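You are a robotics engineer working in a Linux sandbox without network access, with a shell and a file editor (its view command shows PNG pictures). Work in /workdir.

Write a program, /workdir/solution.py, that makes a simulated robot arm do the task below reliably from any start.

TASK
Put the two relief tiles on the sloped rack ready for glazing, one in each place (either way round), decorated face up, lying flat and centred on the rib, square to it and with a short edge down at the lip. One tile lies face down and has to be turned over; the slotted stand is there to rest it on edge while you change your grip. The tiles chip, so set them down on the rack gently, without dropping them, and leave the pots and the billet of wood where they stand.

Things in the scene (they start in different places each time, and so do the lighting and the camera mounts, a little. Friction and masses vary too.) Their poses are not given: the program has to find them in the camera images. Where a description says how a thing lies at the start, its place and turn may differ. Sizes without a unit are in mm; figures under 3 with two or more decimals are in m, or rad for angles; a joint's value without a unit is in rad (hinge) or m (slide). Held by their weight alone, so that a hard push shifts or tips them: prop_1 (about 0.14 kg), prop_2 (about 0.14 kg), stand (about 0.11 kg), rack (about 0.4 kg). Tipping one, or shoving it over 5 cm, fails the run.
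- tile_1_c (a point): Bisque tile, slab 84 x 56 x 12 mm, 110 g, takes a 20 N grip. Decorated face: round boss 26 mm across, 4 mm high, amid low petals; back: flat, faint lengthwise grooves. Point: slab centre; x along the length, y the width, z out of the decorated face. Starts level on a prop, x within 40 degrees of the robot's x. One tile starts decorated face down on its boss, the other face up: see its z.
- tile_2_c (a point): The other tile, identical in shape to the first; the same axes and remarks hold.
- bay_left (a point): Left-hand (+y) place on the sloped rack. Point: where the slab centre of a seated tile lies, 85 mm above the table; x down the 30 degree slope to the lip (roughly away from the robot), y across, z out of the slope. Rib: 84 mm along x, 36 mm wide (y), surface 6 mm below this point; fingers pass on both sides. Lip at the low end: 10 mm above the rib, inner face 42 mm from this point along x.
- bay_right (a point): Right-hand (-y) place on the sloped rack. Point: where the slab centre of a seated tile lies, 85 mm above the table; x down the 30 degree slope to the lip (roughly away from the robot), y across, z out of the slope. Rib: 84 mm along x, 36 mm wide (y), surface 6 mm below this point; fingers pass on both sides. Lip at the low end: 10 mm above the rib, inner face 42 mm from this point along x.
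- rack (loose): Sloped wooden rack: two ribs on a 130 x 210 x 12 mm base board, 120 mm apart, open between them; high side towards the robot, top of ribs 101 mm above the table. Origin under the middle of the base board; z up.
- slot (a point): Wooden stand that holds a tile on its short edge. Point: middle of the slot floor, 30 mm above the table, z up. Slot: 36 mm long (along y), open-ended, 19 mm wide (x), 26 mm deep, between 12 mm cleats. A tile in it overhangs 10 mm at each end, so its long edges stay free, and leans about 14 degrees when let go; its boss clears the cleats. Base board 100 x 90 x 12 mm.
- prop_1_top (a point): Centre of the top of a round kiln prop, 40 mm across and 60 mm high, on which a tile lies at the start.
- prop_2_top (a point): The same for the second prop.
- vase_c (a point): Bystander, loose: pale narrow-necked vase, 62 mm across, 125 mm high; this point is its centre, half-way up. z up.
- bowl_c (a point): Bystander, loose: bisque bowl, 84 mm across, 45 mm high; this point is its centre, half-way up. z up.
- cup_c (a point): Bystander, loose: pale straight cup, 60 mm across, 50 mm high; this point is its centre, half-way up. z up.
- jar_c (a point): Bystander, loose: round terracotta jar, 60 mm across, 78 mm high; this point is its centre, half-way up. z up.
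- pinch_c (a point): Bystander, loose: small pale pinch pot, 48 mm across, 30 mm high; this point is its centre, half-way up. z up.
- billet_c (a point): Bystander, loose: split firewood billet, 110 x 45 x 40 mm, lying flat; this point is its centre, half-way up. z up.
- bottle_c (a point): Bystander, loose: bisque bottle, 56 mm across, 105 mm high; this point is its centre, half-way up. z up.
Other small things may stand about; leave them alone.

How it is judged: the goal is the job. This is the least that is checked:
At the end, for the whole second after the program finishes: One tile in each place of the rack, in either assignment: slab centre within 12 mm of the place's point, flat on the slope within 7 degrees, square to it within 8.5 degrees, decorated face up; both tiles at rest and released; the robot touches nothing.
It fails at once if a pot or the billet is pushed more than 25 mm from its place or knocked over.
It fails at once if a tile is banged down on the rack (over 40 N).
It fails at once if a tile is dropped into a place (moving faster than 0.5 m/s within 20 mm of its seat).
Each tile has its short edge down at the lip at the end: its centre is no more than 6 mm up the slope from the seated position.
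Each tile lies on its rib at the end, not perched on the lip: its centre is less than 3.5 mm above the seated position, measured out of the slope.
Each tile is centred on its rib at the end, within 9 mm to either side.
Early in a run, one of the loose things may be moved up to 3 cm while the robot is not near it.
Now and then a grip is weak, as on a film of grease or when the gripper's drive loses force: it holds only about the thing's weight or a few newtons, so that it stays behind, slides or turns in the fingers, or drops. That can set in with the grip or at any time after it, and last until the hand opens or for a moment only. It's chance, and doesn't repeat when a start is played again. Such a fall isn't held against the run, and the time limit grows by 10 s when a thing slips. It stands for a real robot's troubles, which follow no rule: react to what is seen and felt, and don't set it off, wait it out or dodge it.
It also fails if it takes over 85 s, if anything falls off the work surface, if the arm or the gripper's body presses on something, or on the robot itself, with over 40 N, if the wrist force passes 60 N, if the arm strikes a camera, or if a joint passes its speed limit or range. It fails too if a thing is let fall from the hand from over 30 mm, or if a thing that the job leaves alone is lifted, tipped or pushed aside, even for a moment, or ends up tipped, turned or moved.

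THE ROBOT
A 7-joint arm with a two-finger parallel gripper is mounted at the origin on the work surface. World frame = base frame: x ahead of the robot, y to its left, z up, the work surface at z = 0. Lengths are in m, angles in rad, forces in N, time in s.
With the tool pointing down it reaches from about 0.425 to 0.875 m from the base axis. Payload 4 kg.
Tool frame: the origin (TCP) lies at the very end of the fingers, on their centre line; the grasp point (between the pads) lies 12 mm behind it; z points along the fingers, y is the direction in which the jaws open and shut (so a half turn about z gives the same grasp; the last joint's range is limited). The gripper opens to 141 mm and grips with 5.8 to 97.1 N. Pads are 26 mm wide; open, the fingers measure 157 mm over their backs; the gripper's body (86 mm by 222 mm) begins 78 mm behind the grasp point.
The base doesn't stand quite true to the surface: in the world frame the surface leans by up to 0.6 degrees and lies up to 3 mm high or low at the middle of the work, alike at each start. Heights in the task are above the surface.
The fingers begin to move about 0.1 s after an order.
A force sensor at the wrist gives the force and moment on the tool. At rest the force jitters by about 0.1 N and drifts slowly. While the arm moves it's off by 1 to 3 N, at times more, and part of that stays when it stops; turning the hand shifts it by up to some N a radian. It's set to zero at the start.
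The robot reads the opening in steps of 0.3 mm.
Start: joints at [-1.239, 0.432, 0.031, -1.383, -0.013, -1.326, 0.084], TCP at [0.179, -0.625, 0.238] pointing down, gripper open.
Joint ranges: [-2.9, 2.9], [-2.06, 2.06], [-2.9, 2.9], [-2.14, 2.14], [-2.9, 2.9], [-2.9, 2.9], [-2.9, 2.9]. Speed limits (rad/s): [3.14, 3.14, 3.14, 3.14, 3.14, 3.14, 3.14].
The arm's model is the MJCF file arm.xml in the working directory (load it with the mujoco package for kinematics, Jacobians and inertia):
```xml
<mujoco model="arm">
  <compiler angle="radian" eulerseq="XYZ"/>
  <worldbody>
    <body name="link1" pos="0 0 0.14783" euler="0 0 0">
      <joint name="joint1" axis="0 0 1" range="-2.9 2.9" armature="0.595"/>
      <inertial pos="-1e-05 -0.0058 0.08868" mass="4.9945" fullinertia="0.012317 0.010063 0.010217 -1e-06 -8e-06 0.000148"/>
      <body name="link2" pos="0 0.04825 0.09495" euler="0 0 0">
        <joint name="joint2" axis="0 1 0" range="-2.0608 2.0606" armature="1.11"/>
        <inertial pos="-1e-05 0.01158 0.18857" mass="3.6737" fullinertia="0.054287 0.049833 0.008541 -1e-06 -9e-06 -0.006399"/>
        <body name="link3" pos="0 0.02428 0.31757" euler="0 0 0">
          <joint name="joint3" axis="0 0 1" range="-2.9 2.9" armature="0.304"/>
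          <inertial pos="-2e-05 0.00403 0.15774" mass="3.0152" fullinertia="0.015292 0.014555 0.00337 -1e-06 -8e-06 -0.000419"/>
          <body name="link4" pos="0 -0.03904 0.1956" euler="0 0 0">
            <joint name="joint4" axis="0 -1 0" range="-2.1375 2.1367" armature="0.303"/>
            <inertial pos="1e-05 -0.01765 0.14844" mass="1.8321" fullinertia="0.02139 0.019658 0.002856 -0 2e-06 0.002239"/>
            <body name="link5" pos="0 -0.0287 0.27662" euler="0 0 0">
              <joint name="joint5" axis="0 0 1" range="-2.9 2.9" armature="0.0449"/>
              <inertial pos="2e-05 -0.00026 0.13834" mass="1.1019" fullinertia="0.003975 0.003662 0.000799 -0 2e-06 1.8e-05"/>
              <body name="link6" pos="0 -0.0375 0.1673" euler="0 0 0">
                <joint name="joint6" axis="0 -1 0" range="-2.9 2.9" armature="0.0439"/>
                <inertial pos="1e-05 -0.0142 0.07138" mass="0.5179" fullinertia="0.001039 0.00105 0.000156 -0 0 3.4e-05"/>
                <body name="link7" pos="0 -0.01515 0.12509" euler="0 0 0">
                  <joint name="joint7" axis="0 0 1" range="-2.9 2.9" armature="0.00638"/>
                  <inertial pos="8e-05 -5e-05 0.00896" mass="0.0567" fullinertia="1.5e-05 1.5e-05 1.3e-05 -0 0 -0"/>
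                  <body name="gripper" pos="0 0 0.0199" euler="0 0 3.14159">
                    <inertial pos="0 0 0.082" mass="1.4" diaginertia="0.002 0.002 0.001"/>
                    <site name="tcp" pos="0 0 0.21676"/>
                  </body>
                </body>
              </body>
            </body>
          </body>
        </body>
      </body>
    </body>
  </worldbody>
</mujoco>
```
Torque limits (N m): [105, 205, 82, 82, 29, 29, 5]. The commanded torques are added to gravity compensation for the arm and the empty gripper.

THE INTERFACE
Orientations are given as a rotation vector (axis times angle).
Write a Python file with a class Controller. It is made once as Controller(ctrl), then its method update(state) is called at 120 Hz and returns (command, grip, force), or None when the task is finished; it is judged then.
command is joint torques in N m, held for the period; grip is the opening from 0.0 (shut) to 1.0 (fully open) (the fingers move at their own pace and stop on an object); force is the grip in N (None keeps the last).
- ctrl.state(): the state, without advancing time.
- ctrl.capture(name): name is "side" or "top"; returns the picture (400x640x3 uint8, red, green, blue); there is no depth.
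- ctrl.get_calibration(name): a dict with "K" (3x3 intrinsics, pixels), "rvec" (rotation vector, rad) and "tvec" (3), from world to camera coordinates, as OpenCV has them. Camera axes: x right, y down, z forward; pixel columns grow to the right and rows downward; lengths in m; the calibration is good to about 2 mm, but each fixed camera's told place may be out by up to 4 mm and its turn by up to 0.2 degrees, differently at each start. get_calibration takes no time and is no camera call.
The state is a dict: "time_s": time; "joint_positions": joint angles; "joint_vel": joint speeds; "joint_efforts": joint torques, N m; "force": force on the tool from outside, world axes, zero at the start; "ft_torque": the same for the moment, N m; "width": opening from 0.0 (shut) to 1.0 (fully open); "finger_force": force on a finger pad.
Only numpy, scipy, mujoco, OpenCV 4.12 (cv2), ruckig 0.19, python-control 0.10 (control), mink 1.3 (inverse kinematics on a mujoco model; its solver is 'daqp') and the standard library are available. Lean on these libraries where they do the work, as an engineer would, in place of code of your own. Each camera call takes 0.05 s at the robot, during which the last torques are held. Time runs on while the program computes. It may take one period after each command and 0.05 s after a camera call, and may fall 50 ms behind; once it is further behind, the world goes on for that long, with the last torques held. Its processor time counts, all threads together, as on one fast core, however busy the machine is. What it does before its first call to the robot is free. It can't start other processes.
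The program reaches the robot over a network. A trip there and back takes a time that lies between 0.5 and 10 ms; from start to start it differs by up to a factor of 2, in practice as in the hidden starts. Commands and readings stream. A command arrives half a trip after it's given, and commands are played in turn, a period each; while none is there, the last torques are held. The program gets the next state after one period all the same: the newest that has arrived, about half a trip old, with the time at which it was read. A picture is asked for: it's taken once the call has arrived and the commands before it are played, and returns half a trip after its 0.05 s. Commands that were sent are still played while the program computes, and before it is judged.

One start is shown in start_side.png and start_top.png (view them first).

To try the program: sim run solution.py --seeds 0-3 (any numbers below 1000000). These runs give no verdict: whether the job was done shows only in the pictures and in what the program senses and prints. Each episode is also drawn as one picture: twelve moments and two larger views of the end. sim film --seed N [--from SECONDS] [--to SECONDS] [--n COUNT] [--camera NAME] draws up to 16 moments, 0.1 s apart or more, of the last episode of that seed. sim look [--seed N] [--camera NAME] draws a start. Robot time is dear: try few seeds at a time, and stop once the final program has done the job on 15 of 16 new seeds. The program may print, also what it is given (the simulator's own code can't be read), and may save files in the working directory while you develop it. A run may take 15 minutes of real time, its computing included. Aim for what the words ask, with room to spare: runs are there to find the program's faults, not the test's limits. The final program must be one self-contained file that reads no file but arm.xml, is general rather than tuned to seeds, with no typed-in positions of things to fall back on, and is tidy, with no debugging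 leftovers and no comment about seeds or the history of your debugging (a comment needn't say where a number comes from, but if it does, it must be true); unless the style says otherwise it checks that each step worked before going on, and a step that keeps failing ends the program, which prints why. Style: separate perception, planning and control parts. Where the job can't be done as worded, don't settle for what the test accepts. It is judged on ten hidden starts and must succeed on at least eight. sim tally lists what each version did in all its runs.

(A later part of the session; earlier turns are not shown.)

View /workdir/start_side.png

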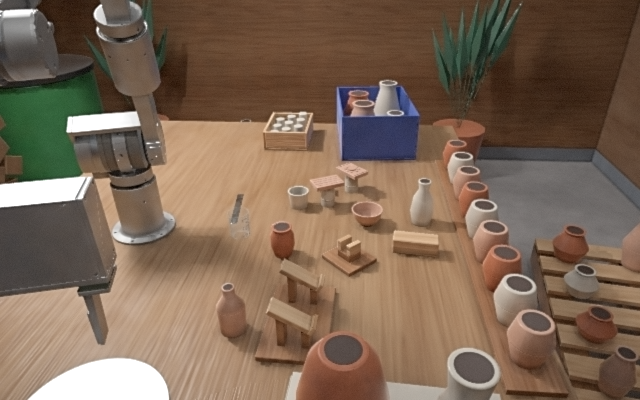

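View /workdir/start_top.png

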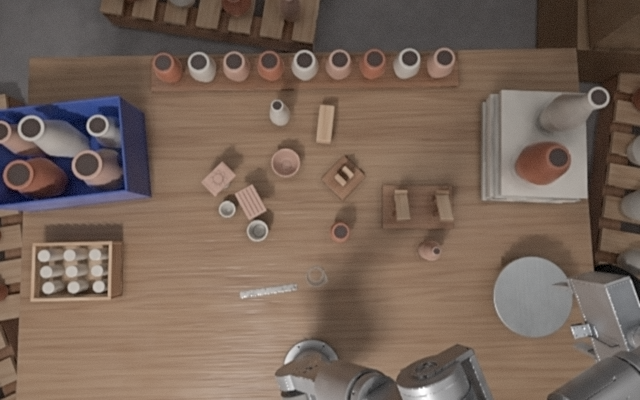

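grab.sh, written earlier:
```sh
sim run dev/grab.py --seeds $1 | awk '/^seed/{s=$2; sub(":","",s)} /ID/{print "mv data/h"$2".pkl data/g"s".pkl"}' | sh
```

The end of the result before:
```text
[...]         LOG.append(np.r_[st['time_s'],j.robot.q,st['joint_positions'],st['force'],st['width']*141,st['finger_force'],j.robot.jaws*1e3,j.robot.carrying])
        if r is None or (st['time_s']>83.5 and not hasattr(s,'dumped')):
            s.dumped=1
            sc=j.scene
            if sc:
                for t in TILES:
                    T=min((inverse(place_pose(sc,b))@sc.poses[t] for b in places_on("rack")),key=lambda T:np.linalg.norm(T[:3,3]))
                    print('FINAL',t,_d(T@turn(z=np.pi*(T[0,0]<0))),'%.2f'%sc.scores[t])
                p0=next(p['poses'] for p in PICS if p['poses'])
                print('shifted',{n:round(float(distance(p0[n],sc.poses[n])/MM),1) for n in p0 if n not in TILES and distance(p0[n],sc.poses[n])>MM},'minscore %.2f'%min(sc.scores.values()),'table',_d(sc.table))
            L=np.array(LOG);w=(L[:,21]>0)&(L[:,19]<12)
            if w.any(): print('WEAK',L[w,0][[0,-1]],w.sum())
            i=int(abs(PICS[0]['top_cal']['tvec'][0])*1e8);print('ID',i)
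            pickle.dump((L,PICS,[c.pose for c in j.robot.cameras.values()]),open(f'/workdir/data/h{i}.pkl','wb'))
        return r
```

```bash
cd /workdir; sed -i 's/arm.SEEDS\[0\])/arm.SEEDS[0],[])/' dev/d4.py; sh dev/grab.sh 100-107; cat dev/common.py; nproc; export OMP_NUM_THREADS=1; python dev/d4.py 100 108
```

View /workdir/pics/film_76_102.png

View /workdir/pics/film_76_106.png

```text
import pickle,glob,time,sys
exec(''.join(open(f).read() for f in sorted(glob.glob('/workdir/src/*.py'))))
def load(d,boxes=[]):
    if isinstance(d,int): d=pickle.load(open(f'/workdir/data/g{d}.pkl','rb'))
    vs=[]
    for n in('top','side'):
        im=np.mean(d[n],0); v=View(Camera(d[n+'_cal']),im,boxes); v.im=im; vs.append(v)
    return vs
def crop(v,items,c,r=40,f=5,blockers=()):
    p=np.round(v.camera.project(c)).astype(int)-r
    im=cv2.warpAffine(v.im[:,:,::-1].astype(np.uint8),np.array([[f,0,-p[0]*f],[0,f,-p[1]*f]],float),(2*r*f,2*r*f),flags=cv2.INTER_CUBIC)
    for sh,pose in items:
        for x in v.camera.project(v.visible(sh.edges(pose,v.camera.eye),blockers).points):
            cv2.circle(im,tuple(np.round((x-p)*f).astype(int).tolist()),1,(0,255,0),-1)
    return im
def yaw(p): return np.arctan2(p[1,0],p[0,0])/DEG
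def grid(ims,n):
    ims=ims+[ims[0]*0]*(-len(ims)%n)
    return np.vstack([np.hstack(ims[i:i+n]) for i in range(0,len(ims),n)])
np.set_printoptions(precision=3,suppress=True,linewidth=200)
4
100 0.48 [array([0.617, 0.655]), array([ 0.558, -0.624])]    up {0: 11.0, 1: 11.0}     0 27.0 [(-68, 23), (-30, 30)] [ 0.7 -0.5  0.1 -1. ]     1 27.0 [(-68, 23), (-30, 30)] [ 0.7 -0.5  0.1 -1.1]  t 3.1 2.5
101 0.56 [array([0.619, 0.661]), array([ 0.56 , -0.618])]    up {0: 11.0, 1: 11.0}     0 27.0 [(38, -52), (30, 30)] [ 1.6 -0.2  1.5 -0.2]     1 27.0 [(38, -52), (30, 30)] [ 1.6 -0.2  1.5 -0.5]  t 3.1 2.3
102 0.36 [array([0.622, 0.667]), array([ 0.561, -0.618])]     0 inf [] []     1 inf [] []    up {0: 11.0, 1: 11.0}  t 3.0 6.1
103 0.43 [array([0.617, 0.662]), array([ 0.563, -0.615])]     0 27.0 [(-68, 22), (-38, 22)] [ 0.4 -1.2 -0.2 -1.2]     1 27.0 [(-68, 22), (-38, 22)] [ 0.4 -1.2 -0.2 -1.2]    up {0: 10.0, 1: 11.0}  t 3.1 2.6
104 0.59 [array([0.612, 0.661]), array([ 0.558, -0.612])]     0 inf [] []     1 inf [] []    up {0: 11.0, 1: 11.0}  t 2.9 6.2
105 0.49 [array([0.625, 0.668]), array([ 0.561, -0.615])]     0 27.0 [(-45, -45), (22, 38)] [-2.4  0.2  0.1  1. ]     1 27.0 [(-45, -45), (22, 38)] [-2.4  0.2  0.1  1.4]    up {0: 11.0, 1: 11.0}  t 3.0 3.6
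106 0.5 [array([0.618, 0.658]), array([ 0.56 , -0.622])]     0 38.0 [(-45, -45), (0, 0), (-37, 23)] [ 0.8  2.8  2.7 -0.4 -0.1 -1. ]     1 29.0 [(-45, -45), (8, 53)] [ 0.8  2.8 -0.9  0.8]    up {0: 11.0, 1: 11.0}  t 2.9 3.7
107 0.61 [array([0.616, 0.655]), array([ 0.561, -0.621])]     0 26.0 [(-45, 45), (-37, 22)] [ 0.2  0.9  0.5 -0.8]     1 27.0 [(-45, 45), (-22, 37)] [ 0.2  0.9  0.6 -1.4]    up {0: 11.0, 1: 12.0}  t 3.0 1.9
```

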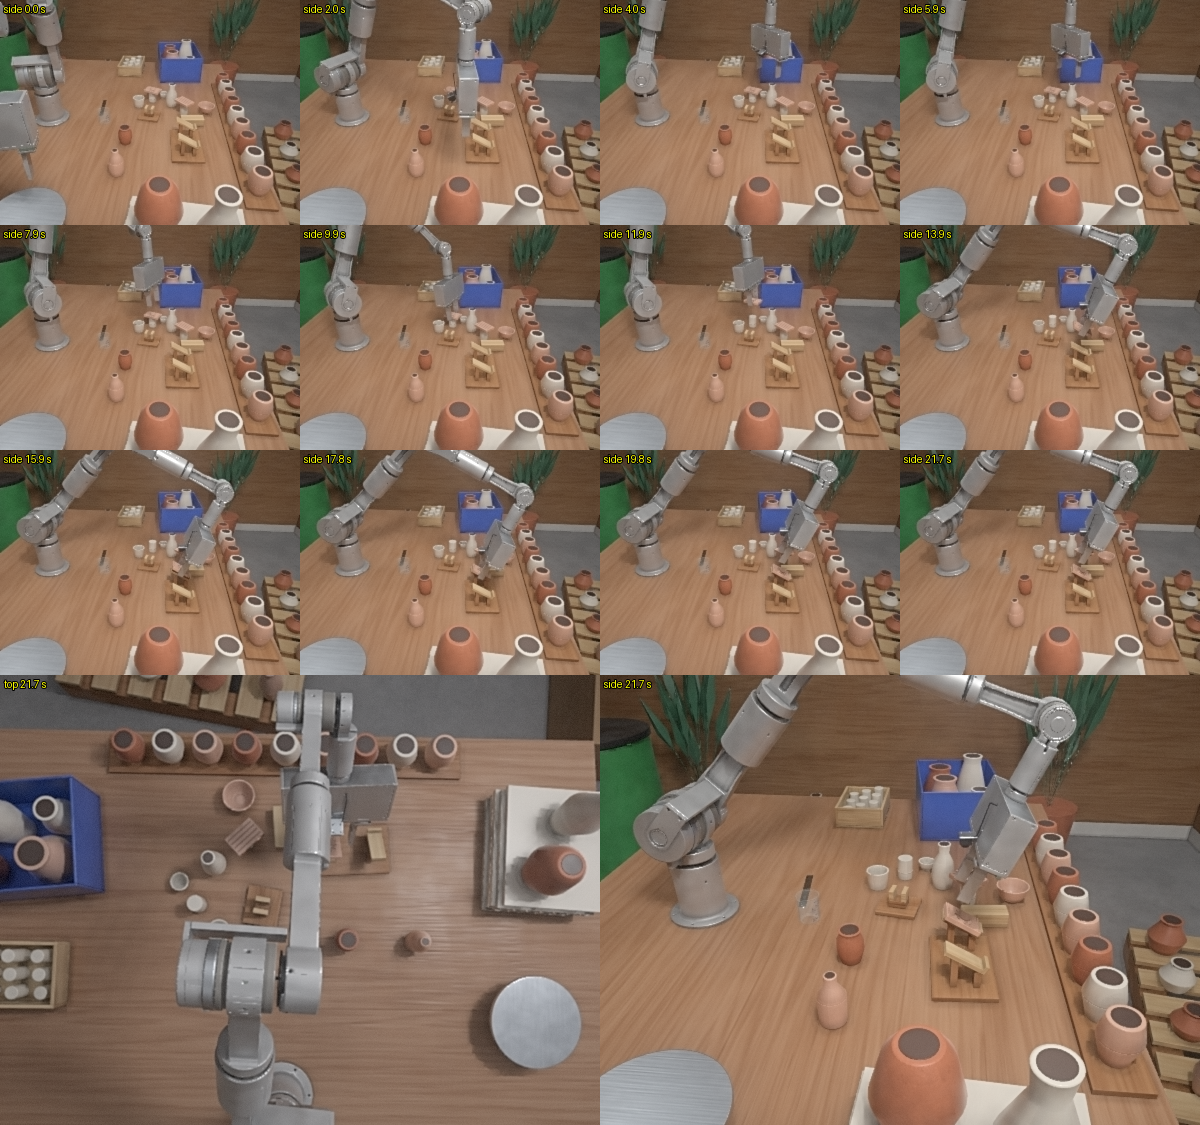

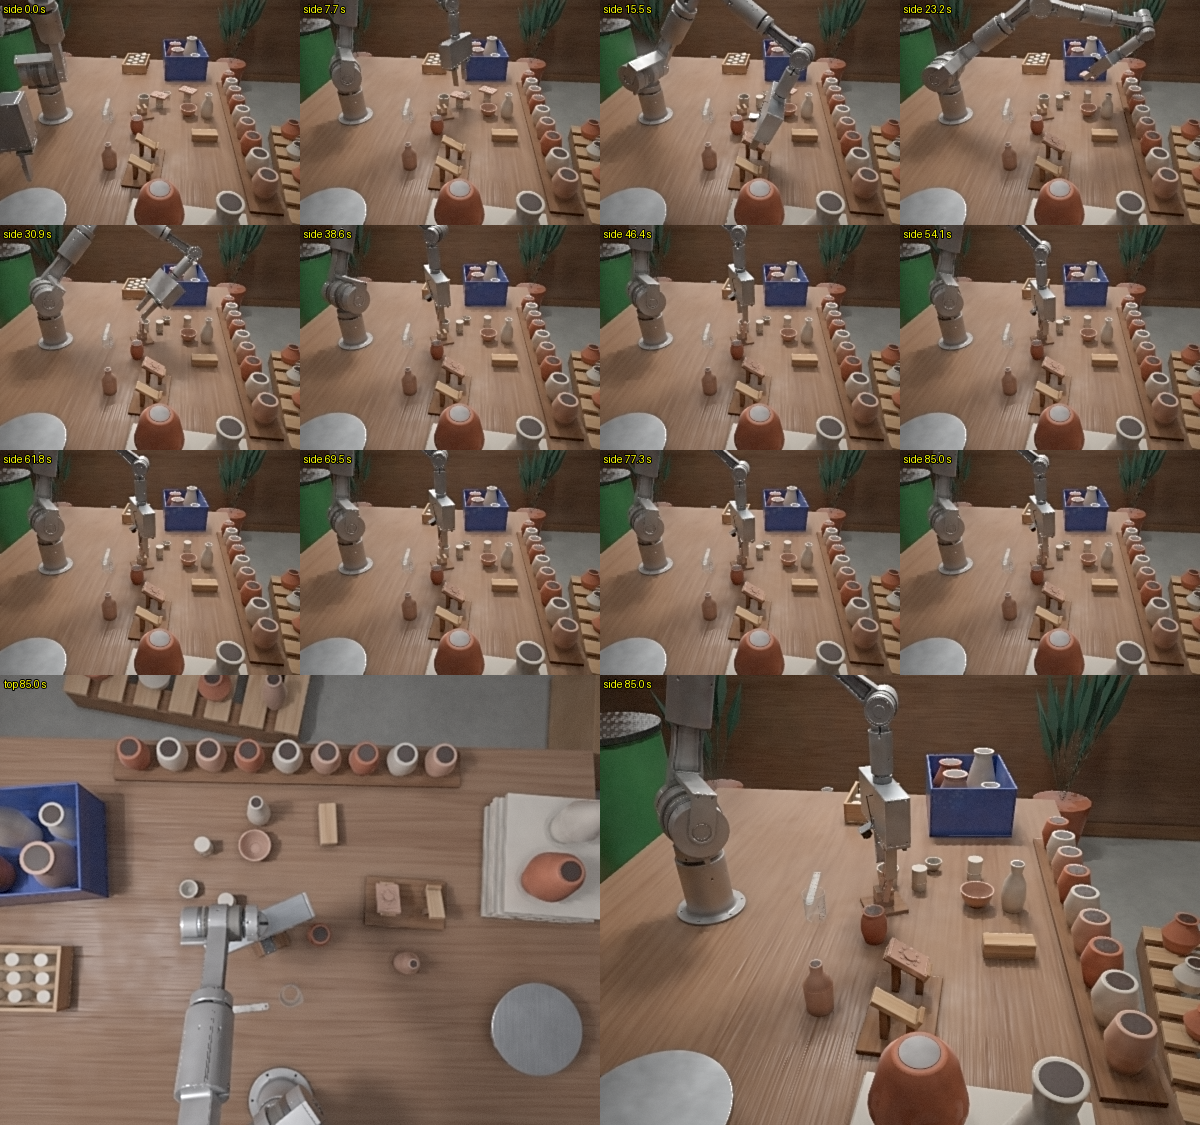

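```bash
cd /workdir; cat > dev/d5.py <<'E'
from common import *
arm=Arm();col=Collisions()
def why(P,tool,w):
    qs=list(arm.postures(tool))
    if not qs:
        wr=apply(tool,-arm.WRIST_TO_TOOL*UP);return 'IK(%.2f)'%np.linalg.norm(wr-arm.SHOULDER)
    ps=[p for p in (arm.line(q,above(tool)) for q in qs) if p is not None]
    if not ps: return 'line'
    g=col.gaps(ps[0],w+.011);col.gaps([ps[0][g.argmin()]],w+.011);c=col.data.contact
    if not len(c.dist): return 'ok'
    i=c.dist.argmin();return ('ok ' if g.min()>.0015 else 'HIT ')+'%.0f '%(c.dist[i]*1e3)+'/'.join(col.model.body(col.model.geom_bodyid[x]).name for x in c.geom[i])
for s in map(int,sys.argv[1:]):
    sc=Scene(load(s));k=[t for t in TILES if sc.poses[t][2,2]<0][0]
    for n in (k,'stand','rack','prop 1','prop 2','vase'): print(n,sc.poses[n][:3,3],round(yaw(sc.poses[n])))
    P=Planner(arm,col,sc,k,arm.SEEDS[0],[])
    for a in np.arange(0,181,7.5):
        g=turn(y=np.pi-a*DEG)@shift(z=PAD_DEPTH);row=[]
        for T in [sc.poses[k]@r for r in P.RELABELS]+[place_pose(sc,p) for p in places_on('stand','rack')]:
            row.append('-' if tilt(T@g)>85*DEG else '%d '%round(tilt(T@g)/DEG)+max(why(P,T@g@turn(z=z),.056) for z in(0,np.pi)))
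        print(a,*['%-30s'%r for r in row])
E
OMP_NUM_THREADS=1 python dev/d5.py 102 104 106
```

```text
tile 1 [0.654 0.103 0.068] -46
stand [ 0.573  0.521 -0.003] 87
rack [ 0.655 -0.168 -0.006] 3
prop 1 [ 0.654  0.103 -0.002] 0
prop 2 [0.487 0.222 0.001] 0
vase [0.589 0.182 0.   ] 0
0.0 -                              -                              -                              -                              30 ok 16 right finger/rack     30 ok 16 left finger/rack     
7.5 -                              -                              82 IK(1.06)                    83 HIT -49 right finger/crate  23 ok 15 right finger/rack     23 ok 16 left finger/rack     
15.0 -                              -                              75 IK(1.05)                    75 HIT -51 right finger/crate  15 ok 16 right finger/rack     15 ok 15 right finger/rack    
22.5 -                              -                              67 IK(1.03)                    68 HIT -52 right finger/crate  8 ok 16 right finger/rack      8 ok 15 right finger/rack     
30.0 -                              -                              60 IK(1.01)                    60 HIT -53 right finger/crate  0 ok 15 left finger/rack       0 ok 16 right finger/rack     
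37.5 -                              -                              52 IK(0.99)                    53 HIT -53 right finger/crate  7 ok 15 right finger/rack      7 ok 16 right finger/rack     
45.0 -                              -                              45 IK(0.97)                    45 HIT -53 right finger/crate  15 ok 16 right finger/rack     15 ok 15 right finger/rack    
52.5 -                              -                              37 HIT -70 right finger/crate  38 HIT -53 right finger/crate  22 ok 15 right finger/rack     22 ok 16 right finger/rack    
60.0 -                              -                              30 HIT -67 right finger/crate  30 HIT -53 right finger/crate  30 ok 16 right finger/rack     30 ok 16 right finger/rack    
67.5 -                              -                              22 HIT -63 right finger/crate  23 HIT -52 right finger/crate  37 ok 15 right finger/rack     37 ok 15 right finger/rack    
75.0 -                              -                              15 HIT -59 right finger/crate  15 HIT -51 right finger/crate  45 ok 15 right finger/rack     45 ok 15 right finger/rack    
82.5 -                              -                              7 HIT -55 right finger/crate   8 HIT -50 right finger/crate   52 IK(0.40)                    52 ok 15 right finger/rack    
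90.0 -                              -                              0 HIT -50 right finger/crate   0 HIT -50 right finger/crate   60 IK(0.37)                    60 ok 15 right finger/rack    
97.5 82 HIT -38 hand/vase           83 HIT -48 world/link6         8 HIT -50 right finger/crate   7 HIT -55 right finger/crate   67 IK(0.35)                    67 ok 15 right finger/rack    
105.0 75 HIT -38 hand/vase           75 HIT -31 world/hand          15 HIT -51 right finger/crate  15 HIT -59 right finger/crate  75 IK(0.35)                    75 IK(0.41)                   
112.5 67 HIT -37 hand/vase           68 HIT -12 world/hand          23 HIT -52 right finger/crate  22 HIT -63 right finger/crate  82 IK(0.35)                    82 IK(0.42)                   
120.0 60 HIT -35 hand/vase           60 ok 5 world/hand             30 HIT -53 right finger/crate  30 HIT -67 right finger/crate  -                              -                             
127.5 52 HIT -33 hand/vase           53 ok 13 right finger/prop 1   38 HIT -53 right finger/crate  37 HIT -70 right finger/crate  -                              -                             
135.0 45 HIT -7 hand/vase            45 ok 13 right finger/prop 1   45 HIT -53 right finger/crate  45 IK(0.97)                    -                              -                             
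142.5 37 ok 6 hand/vase              38 ok 13 right finger/prop 1   53 HIT -53 right finger/crate  52 IK(0.99)                    -                              -                             
150.0 30 ok 13 right finger/prop 1   30 ok 13 right finger/prop 1   60 HIT -53 right finger/crate  60 IK(1.01)                    -                              -                             
157.5 22 ok 13 right finger/prop 1   23 ok 14 right finger/prop 1   68 HIT -52 right finger/crate  67 IK(1.03)                    -                              -                             
165.0 15 ok 6 hand/vase              15 ok 14 right finger/prop 1   75 HIT -51 right finger/crate  75 IK(1.05)                    -                              -                             
172.5 7 ok 13 right finger/prop 1    8 ok 13 right finger/prop 1    83 HIT -49 right finger/crate  82 IK(1.06)                    -                              -                             
180.0 0 ok 14 right finger/prop 1    0 ok 14 right finger/prop 1    -                              -                              -                              -                             
tile 1 [0.367 0.262 0.073] 48
stand [0.564 0.523 0.002] 91
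rack [ 0.552 -0.209  0.004] 6
prop 1 [0.367 0.262 0.003] 0
prop 2 [0.55  0.186 0.002] 0
vase [0.715 0.062 0.   ] 0
0.0 -                              -                              -                              -                              30 ok 16 left finger/rack      30 ok 15 right finger/rack    
7.5 -                              -                              83 IK(1.04)                    82 HIT -58 right finger/crate  23 ok 16 right finger/rack     23 ok 16 right finger/rack    
15.0 -                              -                              75 IK(1.03)                    75 HIT -60 right finger/crate  15 ok 15 right finger/rack     15 ok 16 right finger/rack    
22.5 -                              -                              68 IK(1.01)                    67 HIT -61 right finger/crate  8 ok 15 left finger/rack       8 ok 15 right finger/rack     
30.0 -                              -                              60 IK(1.00)                    60 HIT -62 right finger/crate  0 ok 16 right finger/rack      0 ok 15 right finger/rack     
37.5 -                              -                              53 IK(0.98)                    52 HIT -62 right finger/crate  7 ok 16 left finger/rack       7 ok 16 right finger/rack     
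45.0 -                              -                              45 line                        45 HIT -63 right finger/crate  15 ok 16 left finger/rack      15 ok 15 right finger/rack    
52.5 -                              -                              38 HIT -79 right finger/crate  37 HIT -63 right finger/crate  22 ok 15 right finger/rack     22 ok 15 right finger/rack    
60.0 -                              -                              30 HIT -76 right finger/crate  30 HIT -62 right finger/crate  30 ok 15 right finger/rack     30 ok 16 right finger/rack    
67.5 -                              -                              23 HIT -73 right finger/crate  22 HIT -62 right finger/crate  37 IK(0.39)                    37 ok 15 right finger/rack    
75.0 -                              -                              15 HIT -69 right finger/crate  15 HIT -61 right finger/crate  45 IK(0.36)                    45 ok 15 right finger/rack    
82.5 -                              -                              8 HIT -64 right finger/crate   7 HIT -59 right finger/crate   52 IK(0.33)                    52 ok 15 right finger/rack    
90.0 -                              -                              0 HIT -59 right finger/crate   0 HIT -59 right finger/crate   60 IK(0.30)                    60 IK(0.39)                   
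97.5 82 IK(0.18)                    83 HIT -94 link5/crate         7 HIT -59 right finger/crate   8 HIT -64 right finger/crate   67 IK(0.29)                    67 IK(0.38)                   
105.0 75 IK(0.16)                    75 HIT -85 link5/crate         15 HIT -61 right finger/crate  15 HIT -69 right finger/crate  75 IK(0.28)                    75 IK(0.38)                   
112.5 67 IK(0.16)                    68 HIT -9 link6/crate          22 HIT -62 right finger/crate  23 HIT -73 right finger/crate  82 IK(0.29)                    82 IK(0.38)                   
120.0 60 IK(0.17)                    60 ok 14 left finger/prop 1    30 HIT -62 right finger/crate  30 HIT -76 right finger/crate  -                              -                             
127.5 52 IK(0.20)                    53 ok 14 right finger/prop 1   37 HIT -63 right finger/crate  38 HIT -79 right finger/crate  -                              -                             
135.0 45 IK(0.23)                    45 ok 14 right finger/prop 1   45 HIT -63 right finger/crate  45 line                        -                              -                             
142.5 37 IK(0.27)                    38 ok 14 right finger/prop 1   52 HIT -62 right finger/crate  53 IK(0.98)                    -                              -                             
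150.0 30 IK(0.31)                    30 ok 14 right finger/prop 1   60 HIT -62 right finger/crate  60 IK(1.00)                    -                              -                             
157.5 22 IK(0.36)                    23 ok 14 right finger/prop 1   67 HIT -61 right finger/crate  68 IK(1.01)                    -                              -                             
165.0 15 ok 14 right finger/prop 1   15 ok 14 right finger/prop 1   75 HIT -60 right finger/crate  75 IK(1.03)                    -                              -                             
172.5 7 ok 14 right finger/prop 1    8 ok 14 right finger/prop 1    82 HIT -58 right finger/crate  83 IK(1.04)                    -                              -                             
180.0 0 ok 14 right finger/prop 1    0 ok 14 right finger/prop 1    -                              -                              -                              -                             
tile 1 [0.646 0.212 0.067] -31
stand [ 0.423  0.045 -0.002] 24
rack [ 0.482 -0.31   0.003] -1
prop 1 [ 0.646  0.212 -0.003] 0
prop 2 [ 0.501  0.146 -0.002] 0
vase [ 0.736  0.072 -0.001] 0
0.0 -                              -                              -                              -                              30 ok 16 right finger/rack     30 ok 15 right finger/rack    
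7.5 -                              -                              82 HIT -15 hand/tile 2         83 IK(0.19)                    22 ok 16 right finger/rack     22 ok 16 right finger/rack    
15.0 -                              -                              75 HIT -5 hand/tile 2          75 IK(0.17)                    15 ok 16 right finger/rack     15 ok 16 right finger/rack    
22.5 -                              -                              67 ok 6 hand/tile 2            68 IK(0.16)                    7 ok 16 right finger/rack      7 ok 15 right finger/rack     
30.0 -                              -                              60 ok 16 left finger/stand     60 IK(0.17)                    0 ok 15 right finger/rack      0 ok 16 right finger/rack     
37.5 -                              -                              52 ok 8 hand/tile 2            53 IK(0.19)                    8 ok 15 right finger/rack      8 ok 16 right finger/rack     
45.0 -                              -                              45 ok 16 right finger/stand    45 IK(0.22)                    15 ok 16 right finger/rack     15 ok 15 right finger/rack    
52.5 -                              -                              37 ok 16 left finger/stand     38 IK(0.25)                    23 ok 15 right finger/rack     23 ok 15 right finger/rack    
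60.0 -                              -                              30 ok 16 left finger/stand     30 IK(0.29)                    30 ok 15 right finger/rack     30 ok 16 right finger/rack    
67.5 -                              -                              22 ok 16 left finger/stand     23 IK(0.34)                    38 IK(0.38)                    38 ok 15 right finger/rack    
75.0 -                              -                              15 ok 16 left finger/stand     15 IK(0.38)                    45 IK(0.35)                    45 ok 15 right finger/rack    
82.5 -                              -                              7 ok 16 right finger/stand     8 ok 16 right finger/stand     53 IK(0.32)                    53 ok 15 right finger/rack    
90.0 -                              -                              0 ok 16 right finger/stand     0 ok 16 right finger/stand     60 IK(0.30)                    60 ok 15 right finger/rack    
97.5 82 HIT -8 hand/tile 2          83 HIT -64 hand/vase           8 ok 16 right finger/stand     7 ok 16 right finger/stand     68 IK(0.29)                    68 IK(0.40)                   
105.0 75 HIT -4 hand/tile 2          75 HIT -48 hand/vase           15 IK(0.38)                    15 ok 16 left finger/stand     75 IK(0.29)                    75 IK(0.39)                   
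112.5 67 ok 9 hand/tile 2            68 HIT -29 hand/vase           23 IK(0.34)                    22 ok 16 left finger/stand     83 IK(0.30)                    83 IK(0.40)                   
120.0 60 ok 13 right finger/prop 1   60 HIT -11 hand/vase           30 IK(0.29)                    30 ok 16 left finger/stand     -                              -                             
127.5 52 ok 13 right finger/prop 1   53 ok 8 hand/vase              38 IK(0.25)                    37 ok 16 left finger/stand     -                              -                             
135.0 45 ok 13 right finger/prop 1   45 ok 13 right finger/prop 1   45 IK(0.22)                    45 ok 16 right finger/stand    -                              -                             
142.5 37 ok 13 right finger/prop 1   38 ok 13 right finger/prop 1   53 IK(0.19)                    52 ok 8 hand/tile 2            -                              -                             
150.0 30 ok 13 right finger/prop 1   30 ok 13 right finger/prop 1   60 IK(0.17)                    60 ok 16 left finger/stand     -                              -                             
157.5 22 ok 13 right finger/prop 1   23 ok 13 right finger/prop 1   68 IK(0.16)                    67 ok 6 hand/tile 2            -                              -                             
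165.0 15 ok 13 right finger/prop 1   15 ok 13 right finger/prop 1   75 IK(0.17)                    75 HIT -5 hand/tile 2          -                              -                             
172.5 7 ok 13 right finger/prop 1    8 ok 13 right finger/prop 1    83 IK(0.19)                    82 HIT -15 hand/tile 2         -                              -                             
180.0 0 ok 13 right finger/prop 1    0 ok 13 right finger/prop 1    -                              -                              -                              -
```

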